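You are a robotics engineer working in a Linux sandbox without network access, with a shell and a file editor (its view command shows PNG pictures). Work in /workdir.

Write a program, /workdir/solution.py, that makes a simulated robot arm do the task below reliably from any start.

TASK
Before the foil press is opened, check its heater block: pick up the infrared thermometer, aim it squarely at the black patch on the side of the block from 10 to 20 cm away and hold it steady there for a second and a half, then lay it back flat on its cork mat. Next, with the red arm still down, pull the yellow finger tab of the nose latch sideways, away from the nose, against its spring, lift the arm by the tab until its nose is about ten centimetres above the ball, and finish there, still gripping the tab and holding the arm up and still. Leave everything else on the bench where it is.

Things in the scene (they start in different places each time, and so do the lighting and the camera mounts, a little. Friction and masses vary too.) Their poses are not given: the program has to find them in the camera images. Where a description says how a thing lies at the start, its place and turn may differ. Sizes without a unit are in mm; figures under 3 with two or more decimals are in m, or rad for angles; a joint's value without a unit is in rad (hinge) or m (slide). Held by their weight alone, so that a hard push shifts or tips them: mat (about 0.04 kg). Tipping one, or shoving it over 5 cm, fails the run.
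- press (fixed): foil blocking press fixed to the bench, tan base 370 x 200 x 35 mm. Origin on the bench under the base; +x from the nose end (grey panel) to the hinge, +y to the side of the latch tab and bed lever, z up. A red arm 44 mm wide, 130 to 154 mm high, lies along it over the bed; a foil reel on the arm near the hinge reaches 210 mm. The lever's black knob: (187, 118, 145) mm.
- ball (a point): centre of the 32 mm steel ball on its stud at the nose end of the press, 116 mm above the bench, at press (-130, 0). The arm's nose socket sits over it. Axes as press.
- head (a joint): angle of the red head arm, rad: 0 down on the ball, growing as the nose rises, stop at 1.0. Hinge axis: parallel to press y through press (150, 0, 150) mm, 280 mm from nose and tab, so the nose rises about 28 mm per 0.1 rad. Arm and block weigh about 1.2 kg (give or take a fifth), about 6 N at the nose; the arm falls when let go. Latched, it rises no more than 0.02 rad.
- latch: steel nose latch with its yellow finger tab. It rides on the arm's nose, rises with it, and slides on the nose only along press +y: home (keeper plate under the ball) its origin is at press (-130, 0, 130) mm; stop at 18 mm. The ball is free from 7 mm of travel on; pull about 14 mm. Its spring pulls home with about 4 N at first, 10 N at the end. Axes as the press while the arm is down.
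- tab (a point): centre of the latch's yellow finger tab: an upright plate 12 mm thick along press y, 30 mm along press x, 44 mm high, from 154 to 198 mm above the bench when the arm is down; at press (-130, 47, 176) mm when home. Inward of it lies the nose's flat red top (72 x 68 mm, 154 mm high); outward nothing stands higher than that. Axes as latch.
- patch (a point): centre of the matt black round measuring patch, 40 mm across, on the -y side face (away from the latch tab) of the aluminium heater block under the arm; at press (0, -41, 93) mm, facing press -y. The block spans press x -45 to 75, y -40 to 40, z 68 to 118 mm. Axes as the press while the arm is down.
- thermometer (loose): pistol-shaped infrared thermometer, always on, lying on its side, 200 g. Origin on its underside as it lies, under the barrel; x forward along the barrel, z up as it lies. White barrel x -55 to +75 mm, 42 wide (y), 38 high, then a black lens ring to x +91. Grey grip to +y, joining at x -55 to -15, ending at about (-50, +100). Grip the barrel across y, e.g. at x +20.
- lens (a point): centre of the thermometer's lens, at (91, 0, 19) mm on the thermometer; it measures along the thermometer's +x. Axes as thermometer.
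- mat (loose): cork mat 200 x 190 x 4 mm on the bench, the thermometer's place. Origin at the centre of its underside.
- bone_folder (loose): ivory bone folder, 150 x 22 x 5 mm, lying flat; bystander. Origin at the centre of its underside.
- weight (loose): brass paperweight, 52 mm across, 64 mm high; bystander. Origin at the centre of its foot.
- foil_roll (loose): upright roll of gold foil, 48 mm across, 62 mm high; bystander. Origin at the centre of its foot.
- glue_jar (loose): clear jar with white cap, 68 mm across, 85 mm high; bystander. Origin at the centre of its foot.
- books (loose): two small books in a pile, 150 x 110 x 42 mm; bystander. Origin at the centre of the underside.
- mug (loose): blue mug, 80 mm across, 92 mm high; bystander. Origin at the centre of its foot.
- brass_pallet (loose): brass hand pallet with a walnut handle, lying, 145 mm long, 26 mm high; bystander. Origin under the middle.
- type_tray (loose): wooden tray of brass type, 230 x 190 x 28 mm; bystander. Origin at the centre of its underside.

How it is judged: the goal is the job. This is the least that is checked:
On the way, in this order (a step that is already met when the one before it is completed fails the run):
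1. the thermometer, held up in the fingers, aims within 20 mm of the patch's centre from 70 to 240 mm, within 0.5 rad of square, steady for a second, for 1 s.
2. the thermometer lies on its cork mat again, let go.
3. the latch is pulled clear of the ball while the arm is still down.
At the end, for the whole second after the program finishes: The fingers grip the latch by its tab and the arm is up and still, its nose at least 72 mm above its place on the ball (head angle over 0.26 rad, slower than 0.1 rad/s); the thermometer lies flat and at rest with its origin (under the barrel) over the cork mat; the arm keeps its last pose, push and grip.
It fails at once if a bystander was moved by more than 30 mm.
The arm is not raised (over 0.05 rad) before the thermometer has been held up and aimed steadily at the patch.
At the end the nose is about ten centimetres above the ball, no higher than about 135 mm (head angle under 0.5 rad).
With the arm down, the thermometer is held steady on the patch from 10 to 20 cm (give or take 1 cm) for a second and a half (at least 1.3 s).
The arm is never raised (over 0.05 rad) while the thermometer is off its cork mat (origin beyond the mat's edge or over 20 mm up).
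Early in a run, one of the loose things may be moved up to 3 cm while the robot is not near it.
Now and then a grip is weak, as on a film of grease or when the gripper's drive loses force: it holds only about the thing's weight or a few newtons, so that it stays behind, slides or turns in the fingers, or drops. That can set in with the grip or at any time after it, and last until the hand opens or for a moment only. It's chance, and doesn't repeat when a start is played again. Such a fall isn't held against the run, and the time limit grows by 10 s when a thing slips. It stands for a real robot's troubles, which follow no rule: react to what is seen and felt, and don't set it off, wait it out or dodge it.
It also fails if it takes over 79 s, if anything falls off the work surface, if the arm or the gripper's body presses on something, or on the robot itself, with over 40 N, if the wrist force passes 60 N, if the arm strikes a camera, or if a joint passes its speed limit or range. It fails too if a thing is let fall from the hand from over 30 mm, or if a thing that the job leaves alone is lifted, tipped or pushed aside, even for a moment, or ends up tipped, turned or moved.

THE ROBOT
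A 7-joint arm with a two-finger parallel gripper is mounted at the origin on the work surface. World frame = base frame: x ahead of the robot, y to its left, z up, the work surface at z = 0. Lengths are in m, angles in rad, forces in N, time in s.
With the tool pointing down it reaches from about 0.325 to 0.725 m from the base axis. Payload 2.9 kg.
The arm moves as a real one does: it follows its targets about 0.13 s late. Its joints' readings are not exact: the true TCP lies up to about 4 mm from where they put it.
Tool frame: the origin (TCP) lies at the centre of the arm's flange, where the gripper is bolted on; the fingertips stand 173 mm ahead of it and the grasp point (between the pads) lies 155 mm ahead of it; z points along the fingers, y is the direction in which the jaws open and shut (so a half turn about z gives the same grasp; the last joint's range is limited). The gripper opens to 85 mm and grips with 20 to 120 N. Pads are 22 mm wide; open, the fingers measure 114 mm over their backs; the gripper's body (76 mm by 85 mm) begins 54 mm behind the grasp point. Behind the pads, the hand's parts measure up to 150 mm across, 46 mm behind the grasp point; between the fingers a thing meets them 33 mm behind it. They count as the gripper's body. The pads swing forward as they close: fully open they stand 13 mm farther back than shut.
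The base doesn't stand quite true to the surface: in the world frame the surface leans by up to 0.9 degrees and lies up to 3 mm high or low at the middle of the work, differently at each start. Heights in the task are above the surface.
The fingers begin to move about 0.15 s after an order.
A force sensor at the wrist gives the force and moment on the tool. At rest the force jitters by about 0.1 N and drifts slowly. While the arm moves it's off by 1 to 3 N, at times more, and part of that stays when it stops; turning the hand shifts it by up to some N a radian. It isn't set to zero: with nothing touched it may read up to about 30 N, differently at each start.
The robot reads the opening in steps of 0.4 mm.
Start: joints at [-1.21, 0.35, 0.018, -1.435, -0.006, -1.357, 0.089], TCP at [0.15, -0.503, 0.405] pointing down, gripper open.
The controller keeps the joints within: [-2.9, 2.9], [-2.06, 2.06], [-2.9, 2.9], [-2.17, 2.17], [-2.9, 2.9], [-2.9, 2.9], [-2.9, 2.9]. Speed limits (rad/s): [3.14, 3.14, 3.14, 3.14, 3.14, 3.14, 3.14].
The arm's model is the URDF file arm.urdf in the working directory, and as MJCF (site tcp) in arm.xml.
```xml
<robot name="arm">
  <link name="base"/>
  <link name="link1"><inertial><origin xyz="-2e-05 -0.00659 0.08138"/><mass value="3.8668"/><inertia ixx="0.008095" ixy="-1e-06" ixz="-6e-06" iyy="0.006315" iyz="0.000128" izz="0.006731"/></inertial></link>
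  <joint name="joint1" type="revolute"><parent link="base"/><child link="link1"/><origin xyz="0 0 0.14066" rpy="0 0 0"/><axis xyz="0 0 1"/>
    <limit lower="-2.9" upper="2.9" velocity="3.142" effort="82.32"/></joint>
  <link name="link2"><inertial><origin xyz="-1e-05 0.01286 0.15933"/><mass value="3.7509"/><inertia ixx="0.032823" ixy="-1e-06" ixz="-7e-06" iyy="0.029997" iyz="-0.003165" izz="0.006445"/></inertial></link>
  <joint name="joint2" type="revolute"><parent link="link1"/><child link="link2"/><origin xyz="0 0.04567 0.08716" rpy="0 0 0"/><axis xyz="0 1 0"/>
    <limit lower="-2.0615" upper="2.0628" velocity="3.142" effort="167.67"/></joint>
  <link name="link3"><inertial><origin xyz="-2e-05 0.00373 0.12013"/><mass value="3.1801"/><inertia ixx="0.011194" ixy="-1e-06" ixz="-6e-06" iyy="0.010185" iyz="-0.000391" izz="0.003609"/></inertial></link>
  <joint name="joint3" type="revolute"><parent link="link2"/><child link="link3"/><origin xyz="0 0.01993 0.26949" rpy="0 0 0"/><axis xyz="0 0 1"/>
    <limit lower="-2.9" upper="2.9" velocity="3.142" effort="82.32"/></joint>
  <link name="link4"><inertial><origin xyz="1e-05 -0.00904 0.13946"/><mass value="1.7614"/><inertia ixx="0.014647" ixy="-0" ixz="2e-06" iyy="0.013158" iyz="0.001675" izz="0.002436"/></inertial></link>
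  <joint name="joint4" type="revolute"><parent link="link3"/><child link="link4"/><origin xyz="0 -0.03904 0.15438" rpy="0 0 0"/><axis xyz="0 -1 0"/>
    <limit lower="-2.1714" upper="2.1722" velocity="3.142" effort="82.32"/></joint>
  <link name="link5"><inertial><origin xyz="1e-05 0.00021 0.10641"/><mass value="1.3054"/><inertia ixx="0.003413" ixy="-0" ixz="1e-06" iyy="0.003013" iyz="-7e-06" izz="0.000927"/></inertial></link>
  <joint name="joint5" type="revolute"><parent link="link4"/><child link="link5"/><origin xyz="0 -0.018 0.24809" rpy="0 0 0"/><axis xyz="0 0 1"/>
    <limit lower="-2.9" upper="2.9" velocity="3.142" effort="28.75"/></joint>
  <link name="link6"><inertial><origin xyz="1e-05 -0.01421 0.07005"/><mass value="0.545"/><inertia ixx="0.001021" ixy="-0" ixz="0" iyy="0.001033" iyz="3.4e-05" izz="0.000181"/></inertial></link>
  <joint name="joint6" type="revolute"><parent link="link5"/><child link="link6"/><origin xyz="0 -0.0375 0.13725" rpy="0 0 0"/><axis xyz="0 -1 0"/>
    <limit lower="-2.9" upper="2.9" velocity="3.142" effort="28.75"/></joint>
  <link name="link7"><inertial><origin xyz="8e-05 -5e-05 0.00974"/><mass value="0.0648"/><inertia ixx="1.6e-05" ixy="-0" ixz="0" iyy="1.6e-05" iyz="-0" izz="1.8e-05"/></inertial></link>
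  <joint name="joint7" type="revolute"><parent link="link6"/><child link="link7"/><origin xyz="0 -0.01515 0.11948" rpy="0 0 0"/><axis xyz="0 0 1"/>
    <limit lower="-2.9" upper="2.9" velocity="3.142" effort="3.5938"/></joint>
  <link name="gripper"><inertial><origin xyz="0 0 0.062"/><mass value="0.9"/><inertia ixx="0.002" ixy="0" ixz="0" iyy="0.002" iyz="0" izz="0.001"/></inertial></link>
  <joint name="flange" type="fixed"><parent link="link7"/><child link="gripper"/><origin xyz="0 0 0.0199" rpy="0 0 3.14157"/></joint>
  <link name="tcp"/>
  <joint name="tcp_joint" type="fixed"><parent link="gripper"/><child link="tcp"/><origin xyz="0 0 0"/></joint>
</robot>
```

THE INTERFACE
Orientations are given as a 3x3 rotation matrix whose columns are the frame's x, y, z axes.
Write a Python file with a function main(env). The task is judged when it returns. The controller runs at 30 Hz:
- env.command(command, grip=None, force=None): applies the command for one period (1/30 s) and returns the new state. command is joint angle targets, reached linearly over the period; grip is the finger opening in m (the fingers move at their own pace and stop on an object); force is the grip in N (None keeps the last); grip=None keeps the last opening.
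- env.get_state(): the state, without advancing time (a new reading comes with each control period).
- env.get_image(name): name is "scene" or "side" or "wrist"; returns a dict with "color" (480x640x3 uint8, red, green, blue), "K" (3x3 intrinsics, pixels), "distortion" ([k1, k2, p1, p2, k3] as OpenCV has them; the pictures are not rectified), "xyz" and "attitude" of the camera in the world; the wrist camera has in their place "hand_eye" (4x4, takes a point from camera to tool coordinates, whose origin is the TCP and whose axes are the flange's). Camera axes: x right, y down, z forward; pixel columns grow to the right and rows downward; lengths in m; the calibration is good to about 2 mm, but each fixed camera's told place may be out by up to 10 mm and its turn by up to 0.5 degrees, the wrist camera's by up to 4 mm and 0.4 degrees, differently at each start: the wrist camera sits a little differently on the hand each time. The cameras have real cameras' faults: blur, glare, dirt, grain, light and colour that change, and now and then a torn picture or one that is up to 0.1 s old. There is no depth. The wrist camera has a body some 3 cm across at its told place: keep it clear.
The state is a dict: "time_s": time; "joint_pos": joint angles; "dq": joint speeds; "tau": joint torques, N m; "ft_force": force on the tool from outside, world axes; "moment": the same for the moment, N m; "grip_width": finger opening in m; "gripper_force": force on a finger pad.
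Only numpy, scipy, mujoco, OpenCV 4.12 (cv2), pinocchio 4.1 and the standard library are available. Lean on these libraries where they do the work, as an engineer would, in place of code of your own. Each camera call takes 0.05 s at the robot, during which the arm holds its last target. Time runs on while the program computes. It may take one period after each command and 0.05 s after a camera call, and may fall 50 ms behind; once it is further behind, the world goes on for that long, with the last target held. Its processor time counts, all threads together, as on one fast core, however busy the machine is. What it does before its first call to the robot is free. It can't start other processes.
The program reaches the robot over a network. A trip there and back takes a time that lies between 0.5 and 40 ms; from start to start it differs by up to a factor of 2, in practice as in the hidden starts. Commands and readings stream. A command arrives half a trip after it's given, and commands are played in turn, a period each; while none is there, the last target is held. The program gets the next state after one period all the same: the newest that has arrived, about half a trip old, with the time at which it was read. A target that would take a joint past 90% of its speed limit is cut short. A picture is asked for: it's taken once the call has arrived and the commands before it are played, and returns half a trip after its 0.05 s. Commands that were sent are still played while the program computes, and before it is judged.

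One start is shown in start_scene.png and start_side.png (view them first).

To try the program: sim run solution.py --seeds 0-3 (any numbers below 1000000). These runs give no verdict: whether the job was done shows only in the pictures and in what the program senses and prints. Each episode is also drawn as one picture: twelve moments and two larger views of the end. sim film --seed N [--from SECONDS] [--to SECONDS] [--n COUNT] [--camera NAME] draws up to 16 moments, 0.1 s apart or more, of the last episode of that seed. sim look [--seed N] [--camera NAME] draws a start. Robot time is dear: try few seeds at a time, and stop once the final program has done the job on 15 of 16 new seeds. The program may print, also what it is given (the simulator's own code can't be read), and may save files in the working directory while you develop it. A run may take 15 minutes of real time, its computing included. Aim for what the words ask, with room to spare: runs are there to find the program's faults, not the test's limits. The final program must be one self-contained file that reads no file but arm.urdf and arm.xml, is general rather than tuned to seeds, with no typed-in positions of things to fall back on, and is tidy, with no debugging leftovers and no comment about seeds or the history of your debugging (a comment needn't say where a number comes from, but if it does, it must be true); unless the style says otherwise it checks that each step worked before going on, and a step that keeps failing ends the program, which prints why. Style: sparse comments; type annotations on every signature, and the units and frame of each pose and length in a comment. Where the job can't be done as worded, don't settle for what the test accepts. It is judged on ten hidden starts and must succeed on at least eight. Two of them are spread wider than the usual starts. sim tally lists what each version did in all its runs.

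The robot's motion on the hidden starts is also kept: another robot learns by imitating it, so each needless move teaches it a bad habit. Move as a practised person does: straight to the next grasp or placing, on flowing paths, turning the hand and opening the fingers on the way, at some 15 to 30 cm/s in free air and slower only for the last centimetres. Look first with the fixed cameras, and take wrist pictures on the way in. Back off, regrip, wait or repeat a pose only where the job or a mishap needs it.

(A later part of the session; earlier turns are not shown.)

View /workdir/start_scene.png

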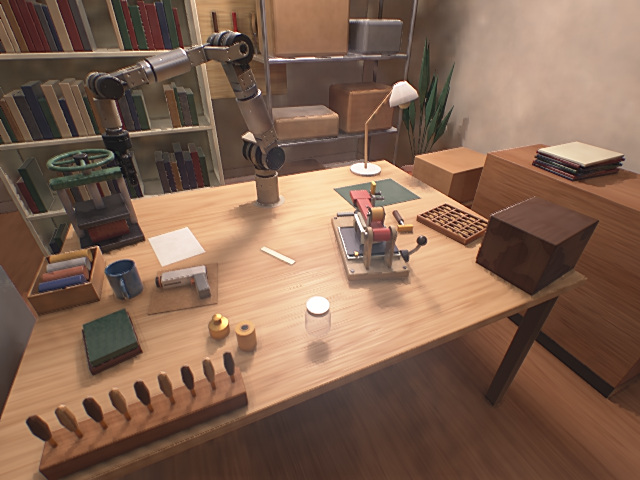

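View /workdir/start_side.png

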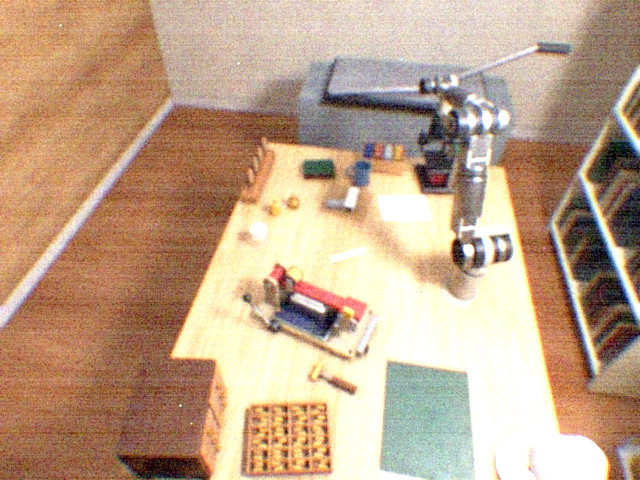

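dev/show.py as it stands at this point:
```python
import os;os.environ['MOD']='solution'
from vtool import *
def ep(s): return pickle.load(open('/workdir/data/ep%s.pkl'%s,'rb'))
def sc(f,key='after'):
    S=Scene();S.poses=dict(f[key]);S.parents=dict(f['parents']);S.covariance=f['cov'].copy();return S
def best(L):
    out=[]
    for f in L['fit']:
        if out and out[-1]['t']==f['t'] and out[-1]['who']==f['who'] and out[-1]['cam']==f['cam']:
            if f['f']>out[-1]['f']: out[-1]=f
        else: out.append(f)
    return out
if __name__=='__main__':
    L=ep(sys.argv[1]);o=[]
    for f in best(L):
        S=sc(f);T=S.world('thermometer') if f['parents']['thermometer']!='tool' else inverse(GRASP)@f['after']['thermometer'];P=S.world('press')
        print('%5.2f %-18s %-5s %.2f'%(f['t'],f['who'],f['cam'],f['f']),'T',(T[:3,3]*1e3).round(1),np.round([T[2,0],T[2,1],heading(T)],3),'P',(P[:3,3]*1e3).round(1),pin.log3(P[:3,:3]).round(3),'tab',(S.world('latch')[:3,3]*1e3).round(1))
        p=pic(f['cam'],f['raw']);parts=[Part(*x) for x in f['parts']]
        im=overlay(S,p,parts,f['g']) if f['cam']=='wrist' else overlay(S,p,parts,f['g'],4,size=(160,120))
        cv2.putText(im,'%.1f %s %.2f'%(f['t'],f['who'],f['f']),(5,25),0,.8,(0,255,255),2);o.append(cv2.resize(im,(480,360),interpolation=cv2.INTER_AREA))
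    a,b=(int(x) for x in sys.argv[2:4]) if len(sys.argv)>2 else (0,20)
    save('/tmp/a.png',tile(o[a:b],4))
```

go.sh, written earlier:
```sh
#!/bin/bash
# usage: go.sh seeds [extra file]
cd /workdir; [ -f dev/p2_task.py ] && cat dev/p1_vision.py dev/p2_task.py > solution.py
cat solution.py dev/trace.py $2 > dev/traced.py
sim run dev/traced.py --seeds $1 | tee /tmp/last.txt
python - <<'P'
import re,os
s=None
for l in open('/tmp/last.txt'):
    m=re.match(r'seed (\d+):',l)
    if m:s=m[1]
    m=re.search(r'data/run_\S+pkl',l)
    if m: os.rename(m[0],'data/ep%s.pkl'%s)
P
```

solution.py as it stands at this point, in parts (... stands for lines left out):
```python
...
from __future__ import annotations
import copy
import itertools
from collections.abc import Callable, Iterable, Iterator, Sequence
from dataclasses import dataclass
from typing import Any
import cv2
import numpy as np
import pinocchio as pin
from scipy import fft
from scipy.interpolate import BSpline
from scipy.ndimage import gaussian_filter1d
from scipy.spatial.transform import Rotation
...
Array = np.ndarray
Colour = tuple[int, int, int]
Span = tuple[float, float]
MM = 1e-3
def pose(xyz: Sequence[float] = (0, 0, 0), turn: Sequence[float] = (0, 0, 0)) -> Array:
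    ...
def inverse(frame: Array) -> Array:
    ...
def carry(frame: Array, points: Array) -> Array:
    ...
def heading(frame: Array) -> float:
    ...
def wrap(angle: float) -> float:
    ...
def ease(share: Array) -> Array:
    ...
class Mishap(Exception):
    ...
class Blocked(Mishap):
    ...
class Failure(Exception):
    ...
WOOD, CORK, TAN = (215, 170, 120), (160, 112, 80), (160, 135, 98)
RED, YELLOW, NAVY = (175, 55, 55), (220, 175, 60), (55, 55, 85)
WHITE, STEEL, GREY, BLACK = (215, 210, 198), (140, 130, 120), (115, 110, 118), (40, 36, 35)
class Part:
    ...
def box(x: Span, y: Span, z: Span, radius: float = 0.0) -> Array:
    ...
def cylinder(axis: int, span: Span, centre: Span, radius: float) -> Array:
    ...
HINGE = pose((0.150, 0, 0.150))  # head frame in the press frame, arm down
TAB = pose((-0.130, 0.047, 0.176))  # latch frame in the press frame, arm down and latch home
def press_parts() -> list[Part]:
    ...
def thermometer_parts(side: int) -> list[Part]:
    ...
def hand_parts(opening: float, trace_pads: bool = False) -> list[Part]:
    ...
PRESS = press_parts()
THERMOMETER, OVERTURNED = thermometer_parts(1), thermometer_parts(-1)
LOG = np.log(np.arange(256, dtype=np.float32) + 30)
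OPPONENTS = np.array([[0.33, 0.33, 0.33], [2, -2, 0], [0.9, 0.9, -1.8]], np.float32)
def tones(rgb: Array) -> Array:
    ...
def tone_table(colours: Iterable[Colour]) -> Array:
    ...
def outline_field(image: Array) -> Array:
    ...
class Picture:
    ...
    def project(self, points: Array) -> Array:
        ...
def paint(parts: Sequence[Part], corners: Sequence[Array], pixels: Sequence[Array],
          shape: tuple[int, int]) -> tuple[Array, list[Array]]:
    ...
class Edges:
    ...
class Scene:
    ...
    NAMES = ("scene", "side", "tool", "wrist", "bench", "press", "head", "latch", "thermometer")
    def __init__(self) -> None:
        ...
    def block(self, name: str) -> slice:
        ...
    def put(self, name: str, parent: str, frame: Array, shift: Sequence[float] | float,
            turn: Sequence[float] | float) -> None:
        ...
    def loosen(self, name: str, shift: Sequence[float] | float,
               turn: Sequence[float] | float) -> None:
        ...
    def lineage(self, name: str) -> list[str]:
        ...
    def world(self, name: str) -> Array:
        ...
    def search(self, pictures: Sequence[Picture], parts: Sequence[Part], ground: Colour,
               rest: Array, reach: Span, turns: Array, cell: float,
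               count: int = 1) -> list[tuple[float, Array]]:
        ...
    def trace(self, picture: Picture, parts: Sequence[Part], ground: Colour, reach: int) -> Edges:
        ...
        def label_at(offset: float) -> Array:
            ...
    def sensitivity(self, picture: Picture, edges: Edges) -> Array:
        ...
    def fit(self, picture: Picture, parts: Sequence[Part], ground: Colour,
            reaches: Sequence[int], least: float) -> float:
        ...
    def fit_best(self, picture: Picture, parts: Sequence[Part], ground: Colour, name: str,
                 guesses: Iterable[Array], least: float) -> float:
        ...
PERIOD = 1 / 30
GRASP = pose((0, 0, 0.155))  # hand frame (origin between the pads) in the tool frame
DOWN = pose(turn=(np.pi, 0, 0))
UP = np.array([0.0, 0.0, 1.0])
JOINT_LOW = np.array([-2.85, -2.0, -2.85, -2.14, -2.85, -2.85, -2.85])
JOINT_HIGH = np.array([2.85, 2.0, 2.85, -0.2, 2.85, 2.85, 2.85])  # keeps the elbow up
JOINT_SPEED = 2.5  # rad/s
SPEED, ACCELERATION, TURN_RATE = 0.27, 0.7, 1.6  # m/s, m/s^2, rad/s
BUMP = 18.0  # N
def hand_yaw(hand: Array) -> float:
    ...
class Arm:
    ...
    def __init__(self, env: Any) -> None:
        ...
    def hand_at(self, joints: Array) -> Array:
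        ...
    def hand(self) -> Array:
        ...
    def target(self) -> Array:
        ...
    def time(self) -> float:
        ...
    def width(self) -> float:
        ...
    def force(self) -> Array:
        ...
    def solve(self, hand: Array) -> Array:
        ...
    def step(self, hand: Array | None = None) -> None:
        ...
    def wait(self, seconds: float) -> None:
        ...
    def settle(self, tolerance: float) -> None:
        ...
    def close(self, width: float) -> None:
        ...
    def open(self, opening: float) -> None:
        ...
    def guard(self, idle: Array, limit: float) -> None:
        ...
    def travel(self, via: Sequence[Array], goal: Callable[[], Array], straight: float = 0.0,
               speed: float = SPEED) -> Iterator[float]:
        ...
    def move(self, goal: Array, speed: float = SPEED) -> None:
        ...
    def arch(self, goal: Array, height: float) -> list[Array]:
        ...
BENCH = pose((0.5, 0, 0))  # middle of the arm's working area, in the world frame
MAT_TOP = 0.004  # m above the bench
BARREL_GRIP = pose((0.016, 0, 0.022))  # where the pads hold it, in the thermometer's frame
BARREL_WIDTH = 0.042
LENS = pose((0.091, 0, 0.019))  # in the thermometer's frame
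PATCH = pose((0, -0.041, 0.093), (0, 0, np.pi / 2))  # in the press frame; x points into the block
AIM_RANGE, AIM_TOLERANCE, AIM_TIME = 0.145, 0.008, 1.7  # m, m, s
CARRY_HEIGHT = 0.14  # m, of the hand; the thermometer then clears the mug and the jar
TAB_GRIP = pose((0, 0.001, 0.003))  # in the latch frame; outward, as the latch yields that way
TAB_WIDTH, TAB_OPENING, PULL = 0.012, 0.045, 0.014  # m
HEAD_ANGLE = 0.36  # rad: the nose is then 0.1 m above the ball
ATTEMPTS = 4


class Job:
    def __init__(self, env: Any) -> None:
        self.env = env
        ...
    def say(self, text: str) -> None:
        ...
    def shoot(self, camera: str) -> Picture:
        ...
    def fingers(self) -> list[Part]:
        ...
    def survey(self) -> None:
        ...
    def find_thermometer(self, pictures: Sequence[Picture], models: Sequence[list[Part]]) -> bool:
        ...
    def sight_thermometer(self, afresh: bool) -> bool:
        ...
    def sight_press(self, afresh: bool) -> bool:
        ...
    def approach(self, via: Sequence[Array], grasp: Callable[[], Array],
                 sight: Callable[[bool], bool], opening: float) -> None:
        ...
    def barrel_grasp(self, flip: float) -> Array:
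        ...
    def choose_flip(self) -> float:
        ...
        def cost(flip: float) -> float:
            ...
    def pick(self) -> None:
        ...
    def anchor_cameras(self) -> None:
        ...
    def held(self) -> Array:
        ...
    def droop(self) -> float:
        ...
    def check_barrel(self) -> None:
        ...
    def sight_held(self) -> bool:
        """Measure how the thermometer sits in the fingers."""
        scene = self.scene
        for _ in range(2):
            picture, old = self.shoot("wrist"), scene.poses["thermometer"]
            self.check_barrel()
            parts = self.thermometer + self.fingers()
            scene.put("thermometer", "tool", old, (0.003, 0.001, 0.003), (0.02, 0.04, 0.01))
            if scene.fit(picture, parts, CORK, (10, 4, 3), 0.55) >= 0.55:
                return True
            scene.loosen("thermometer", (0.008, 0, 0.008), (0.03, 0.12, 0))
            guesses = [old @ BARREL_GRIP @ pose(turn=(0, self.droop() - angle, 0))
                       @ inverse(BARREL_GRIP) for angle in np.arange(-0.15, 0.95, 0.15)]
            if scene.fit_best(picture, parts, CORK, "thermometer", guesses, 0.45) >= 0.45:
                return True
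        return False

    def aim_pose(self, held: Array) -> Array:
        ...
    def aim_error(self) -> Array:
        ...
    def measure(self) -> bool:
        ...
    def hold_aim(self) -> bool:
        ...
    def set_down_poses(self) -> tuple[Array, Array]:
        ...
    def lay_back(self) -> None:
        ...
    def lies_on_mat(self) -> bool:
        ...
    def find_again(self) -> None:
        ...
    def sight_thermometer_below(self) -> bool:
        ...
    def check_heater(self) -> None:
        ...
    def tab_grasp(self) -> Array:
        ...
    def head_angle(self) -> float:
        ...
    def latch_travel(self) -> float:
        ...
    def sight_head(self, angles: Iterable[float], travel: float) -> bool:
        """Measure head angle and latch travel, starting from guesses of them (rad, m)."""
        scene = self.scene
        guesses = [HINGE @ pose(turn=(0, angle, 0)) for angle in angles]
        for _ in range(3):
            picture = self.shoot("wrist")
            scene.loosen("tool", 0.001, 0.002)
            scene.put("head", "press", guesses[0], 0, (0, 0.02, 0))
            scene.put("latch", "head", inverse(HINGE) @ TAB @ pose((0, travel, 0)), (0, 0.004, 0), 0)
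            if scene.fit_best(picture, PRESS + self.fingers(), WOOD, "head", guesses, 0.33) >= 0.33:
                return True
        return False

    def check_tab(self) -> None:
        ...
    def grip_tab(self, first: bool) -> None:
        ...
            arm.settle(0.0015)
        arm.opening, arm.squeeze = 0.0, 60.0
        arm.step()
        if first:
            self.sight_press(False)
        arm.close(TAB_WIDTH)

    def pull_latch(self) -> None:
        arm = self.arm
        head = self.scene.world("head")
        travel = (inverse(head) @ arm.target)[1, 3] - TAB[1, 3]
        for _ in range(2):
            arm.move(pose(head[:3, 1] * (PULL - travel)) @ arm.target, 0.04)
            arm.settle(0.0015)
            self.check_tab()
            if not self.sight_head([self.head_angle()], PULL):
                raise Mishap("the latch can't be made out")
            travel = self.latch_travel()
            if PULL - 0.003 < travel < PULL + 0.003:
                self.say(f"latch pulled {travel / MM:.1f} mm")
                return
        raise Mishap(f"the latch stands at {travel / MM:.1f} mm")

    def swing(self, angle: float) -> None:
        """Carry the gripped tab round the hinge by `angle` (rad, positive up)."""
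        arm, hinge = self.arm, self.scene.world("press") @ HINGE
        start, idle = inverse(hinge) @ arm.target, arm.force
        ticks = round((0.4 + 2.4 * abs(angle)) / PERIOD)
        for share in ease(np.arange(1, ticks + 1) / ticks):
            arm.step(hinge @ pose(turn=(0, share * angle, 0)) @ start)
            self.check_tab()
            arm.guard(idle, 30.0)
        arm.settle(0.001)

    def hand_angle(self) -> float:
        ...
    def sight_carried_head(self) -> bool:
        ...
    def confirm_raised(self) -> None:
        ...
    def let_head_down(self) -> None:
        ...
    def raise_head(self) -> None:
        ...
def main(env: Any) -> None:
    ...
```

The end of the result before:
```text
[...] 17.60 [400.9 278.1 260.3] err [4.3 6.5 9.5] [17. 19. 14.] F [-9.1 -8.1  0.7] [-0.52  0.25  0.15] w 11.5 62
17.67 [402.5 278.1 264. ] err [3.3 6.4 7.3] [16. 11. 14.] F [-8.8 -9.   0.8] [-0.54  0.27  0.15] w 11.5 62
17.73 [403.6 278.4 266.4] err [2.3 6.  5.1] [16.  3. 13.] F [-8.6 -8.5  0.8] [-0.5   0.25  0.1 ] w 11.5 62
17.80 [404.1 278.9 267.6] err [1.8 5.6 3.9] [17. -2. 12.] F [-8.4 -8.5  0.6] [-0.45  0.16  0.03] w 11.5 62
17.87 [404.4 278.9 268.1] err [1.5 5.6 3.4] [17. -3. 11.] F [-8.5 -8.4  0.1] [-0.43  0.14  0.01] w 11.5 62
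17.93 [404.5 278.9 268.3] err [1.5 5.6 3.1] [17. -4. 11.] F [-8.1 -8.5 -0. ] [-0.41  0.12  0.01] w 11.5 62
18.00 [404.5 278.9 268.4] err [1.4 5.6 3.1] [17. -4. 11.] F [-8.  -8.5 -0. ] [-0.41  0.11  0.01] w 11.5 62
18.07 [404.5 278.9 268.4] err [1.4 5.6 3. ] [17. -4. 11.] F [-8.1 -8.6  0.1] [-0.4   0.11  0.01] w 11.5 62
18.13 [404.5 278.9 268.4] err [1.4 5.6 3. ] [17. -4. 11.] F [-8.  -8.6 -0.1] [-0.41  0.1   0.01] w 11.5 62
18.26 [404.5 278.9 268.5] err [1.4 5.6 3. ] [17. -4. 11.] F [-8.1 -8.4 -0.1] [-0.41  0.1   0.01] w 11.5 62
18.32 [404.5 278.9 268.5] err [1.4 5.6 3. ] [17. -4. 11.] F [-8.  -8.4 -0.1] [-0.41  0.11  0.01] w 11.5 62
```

```bash
cd /workdir/dev; cat > z.py <<'E'
from show import *
L=ep(sys.argv[1]);B=best(L);o=[]
for k in sys.argv[2:]:
    f=B[int(k)];o.append(overlay(sc(f),pic(f['cam'],f['raw']),[Part(*x) for x in f['parts']],f['g'],2,(160,0,480,480)))
save('/tmp/a.png',tile(o,2))
E
python z.py 3 5 9 17 21
```

View /tmp/a.png

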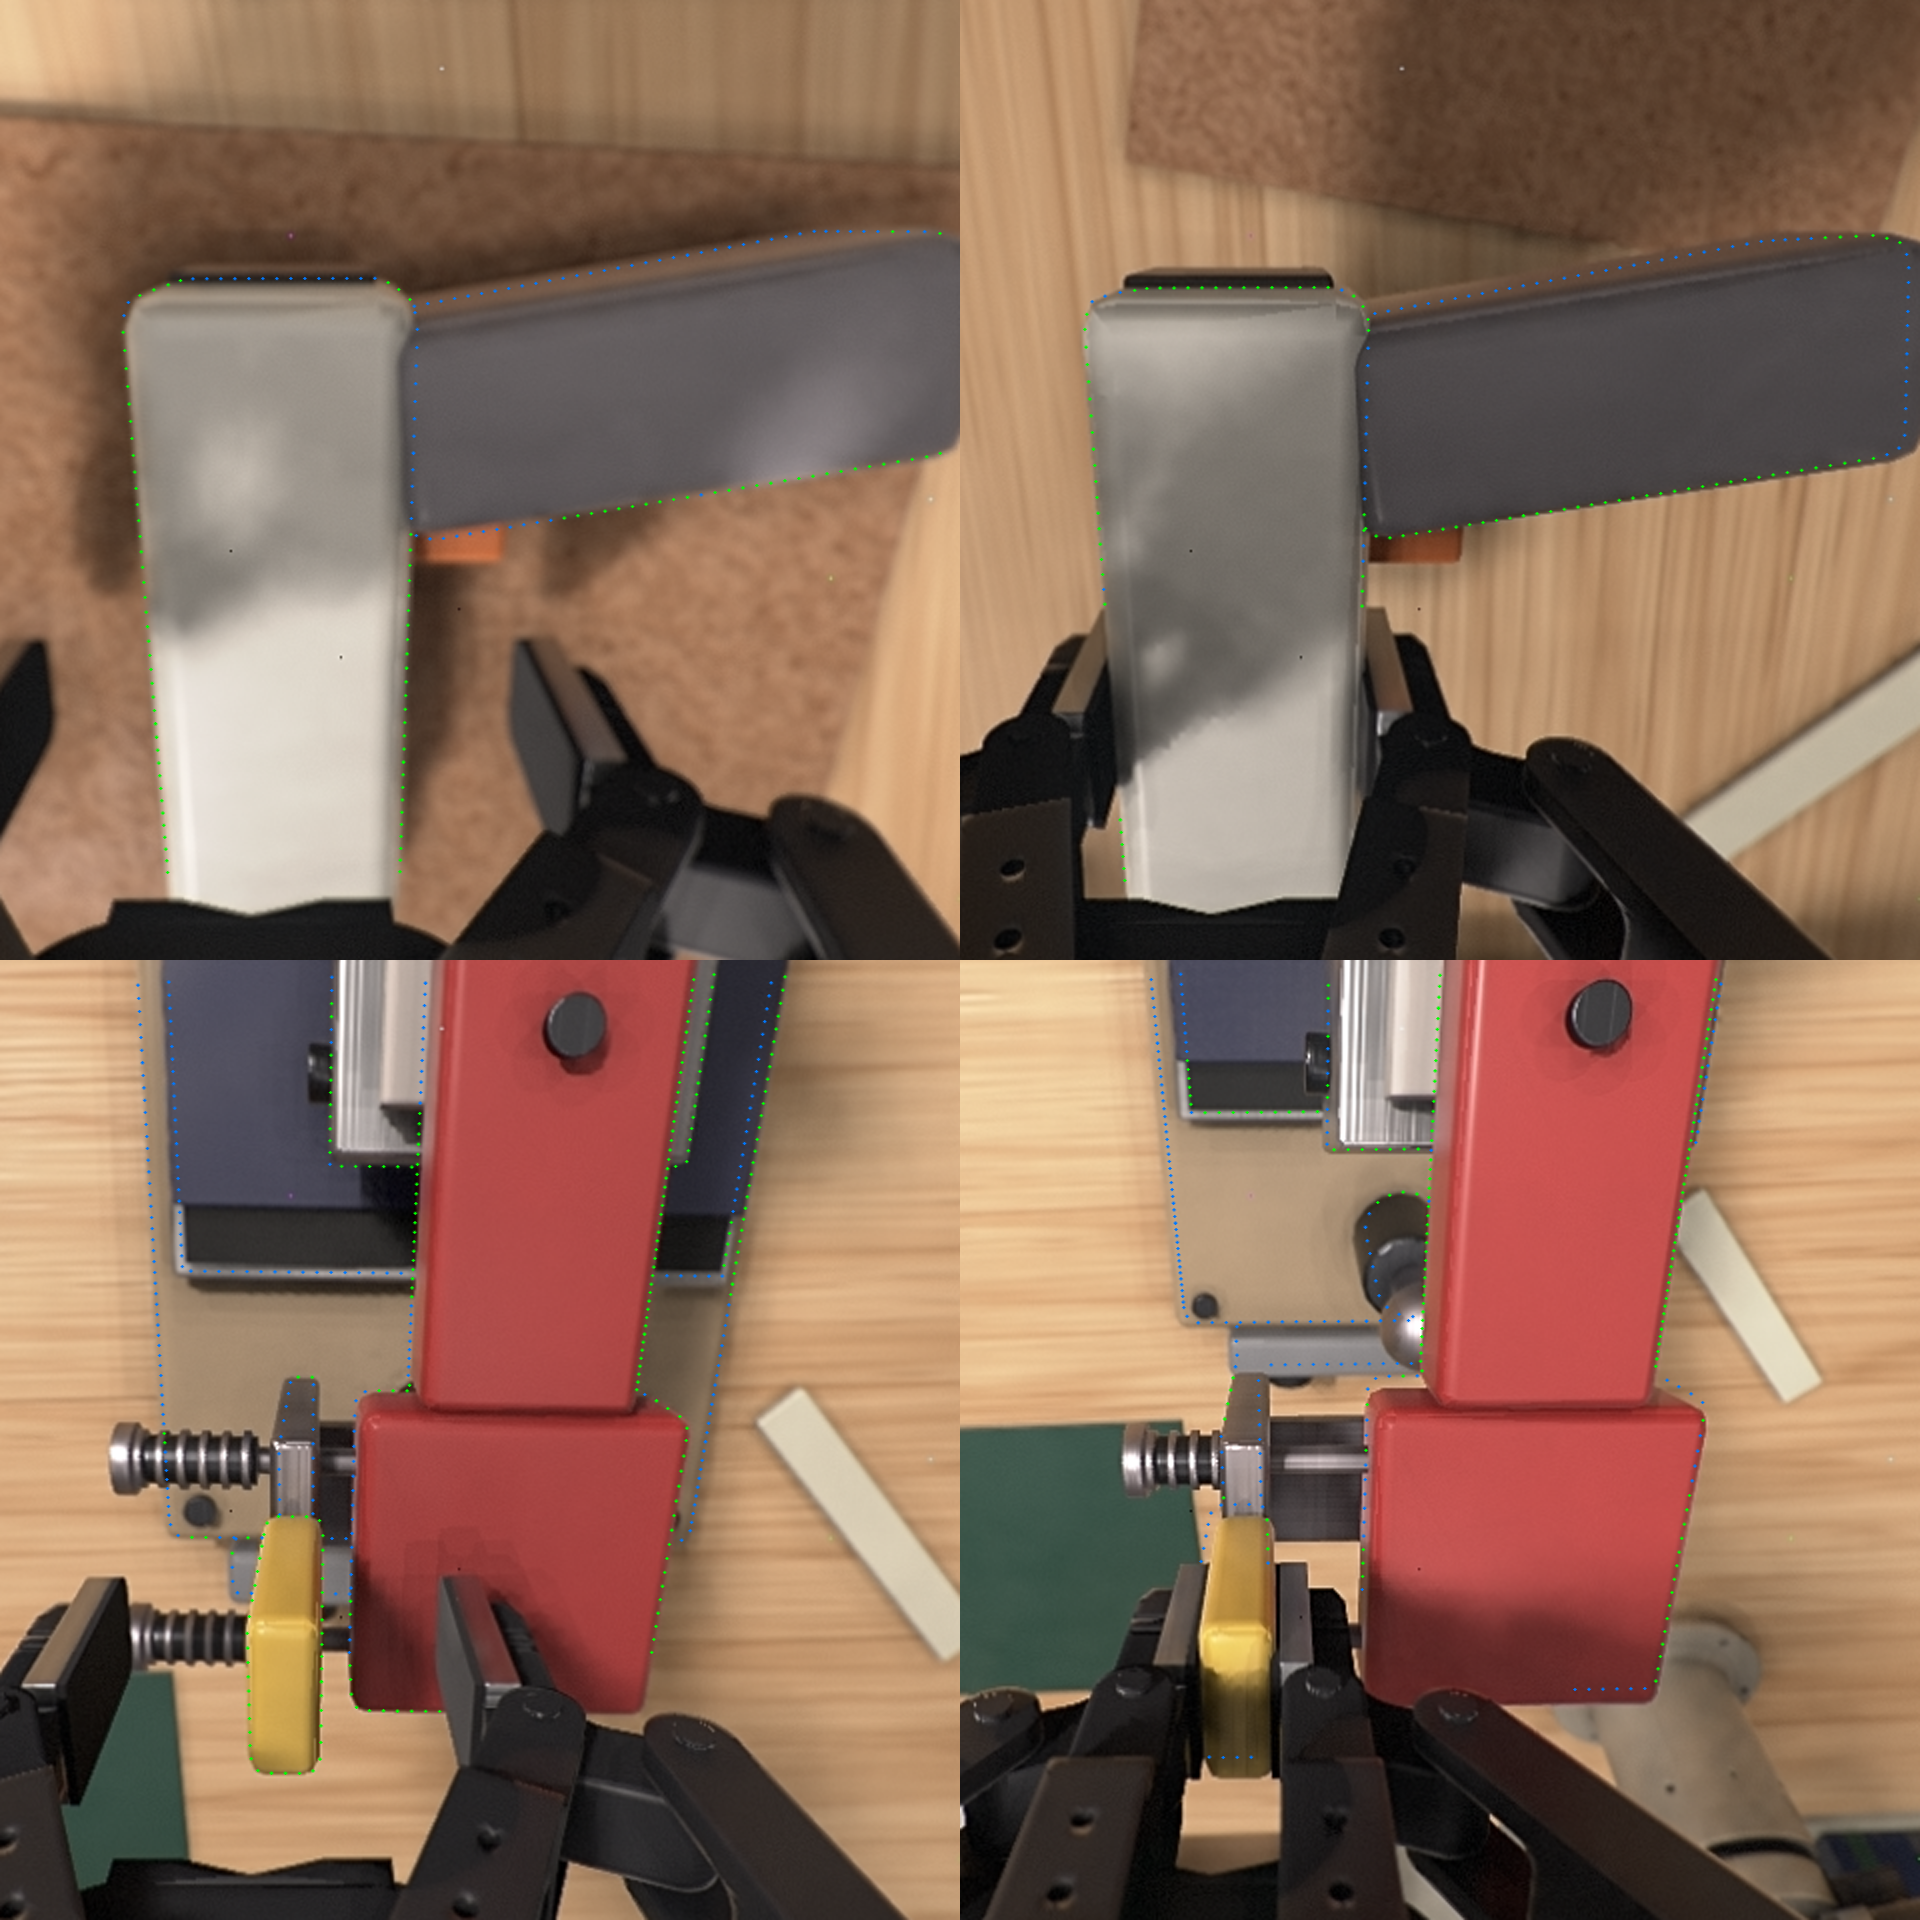

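```bash
cd /workdir/dev; export OMP_NUM_THREADS=1 OPENBLAS_NUM_THREADS=1; python - <<'E'
s=open('p2_task.py').read()
a=s.index("    def pull_latch");b=s.index("    def swing")
s=s[:a]+'''    def pull_latch(self) -> None:
        """Pull until the hand itself has gone far enough: the arm gives way to the spring."""
        arm, head = self.arm, self.scene.world("head")
        outward, start, idle = head[:3, 1], arm.target, arm.force
        home, ahead = head[:3, 3] @ outward + TAB[1, 3], 0.0
        for _ in range(2):
            pace = 0.0
            while (left := home + PULL - arm.hand[:3, 3] @ outward) > 0.0012 and ahead < 0.035:
                pace = min(pace + 0.3 * PERIOD, 0.05, 0.004 + 4 * left)
                ahead += pace * PERIOD
                arm.step(pose(outward * ahead) @ start)
                self.check_tab()
                arm.guard(idle, 35.0)
            if not self.sight_head([self.head_angle()], PULL):
                raise Mishap("the latch can't be made out")
            travel = self.latch_travel()
            if travel > PULL - 0.003:
                self.say(f"latch pulled {travel / MM:.1f} mm")
                return
            home = arm.hand[:3, 3] @ outward - travel
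        raise Mishap(f"the latch stays at {travel / MM:.1f} mm")

'''+s[b:]
s=s.replace('scene.loosen("tool", 0.001, 0.002)','scene.loosen("tool", 0.002, 0.004)')
s=s.replace("HEAD_ANGLE = 0.36  # rad: the nose is then 0.1 m above the ball","HEAD_ANGLE = 0.37  # rad: less the robot's sag, this puts the nose 0.1 m above the ball")
s=s.replace("(10, 4, 3), 0.55) >= 0.55","(10, 4, 3), 0.45) >= 0.45")
s=s.replace("(0.003, 0.001, 0.003), (0.02, 0.04, 0.01)","(0.002, 0.001, 0.001), (0.01, 0.03, 0.01)")
open('p2_task.py','w').write(s)
E
./go.sh 0,16,21,9
```

```text
seed 0: ran (21.62 s, 0.27 s of it while the program computed)
  peaks (forces smoothed over 0.04 s; joint_speed as a share of its limit): {'wrist_N': 23.59, 'joint_speed': 0.41}
  printed:
      6.5 s  the aim has shifted; aiming again
      8.9 s  held on the patch from 145 mm, 1.5 mm off its centre
     12.5 s  the thermometer is back on its mat
     18.3 s  latch pulled 13.3 mm
     20.3 s  holding the arm at 0.356 rad, its nose 98 mm above the ball
    data/run_1799221250_15629.pkl
seed 16: ran (20.08 s, 0.28 s of it while the program computed)
  peaks (forces smoothed over 0.04 s; joint_speed as a share of its limit): {'wrist_N': 21.77, 'joint_speed': 0.36}
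  printed:
      8.3 s  held on the patch from 145 mm, 3.1 mm off its centre
     11.2 s  the thermometer is back on its mat
     16.7 s  latch pulled 12.3 mm
     18.7 s  holding the arm at 0.348 rad, its nose 96 mm above the ball
    data/run_1799221239_15627.pkl
seed 21: ran (23.75 s, 0.53 s of it while the program computed)
  peaks (forces smoothed over 0.04 s; joint_speed as a share of its limit): {'wrist_N': 19.15, 'joint_speed': 0.44}
  printed:
     10.2 s  held on the patch from 144 mm, 3.2 mm off its centre
     14.7 s  the thermometer is back on its mat
     20.3 s  latch pulled 13.6 mm
     22.4 s  holding the arm at 0.356 rad, its nose 97 mm above the ball
    data/run_1799221245_15630.pkl
seed 9: ran (20.48 s, 0.34 s of it while the program computed)
  peaks (forces smoothed over 0.04 s; joint_speed as a share of its limit): {'wrist_N': 24.41, 'joint_speed': 0.79}
  printed:
      6.8 s  the aim has shifted; aiming again
      8.7 s  held on the patch from 145 mm, 3.9 mm off its centre
     11.8 s  the thermometer is back on its mat
     17.1 s  latch pulled 13.6 mm
     19.1 s  holding the arm at 0.364 rad, its nose 100 mm above the ball
    data/run_1799221243_15628.pkl
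seed 0 drawn, picture: /workdir/pics/film_31_0.png
seed 9 drawn, picture: /workdir/pics/film_31_9.png
seed 16 drawn, picture: /workdir/pics/film_31_16.png
seed 21 drawn, picture: /workdir/pics/film_31_21.png
4 run
```

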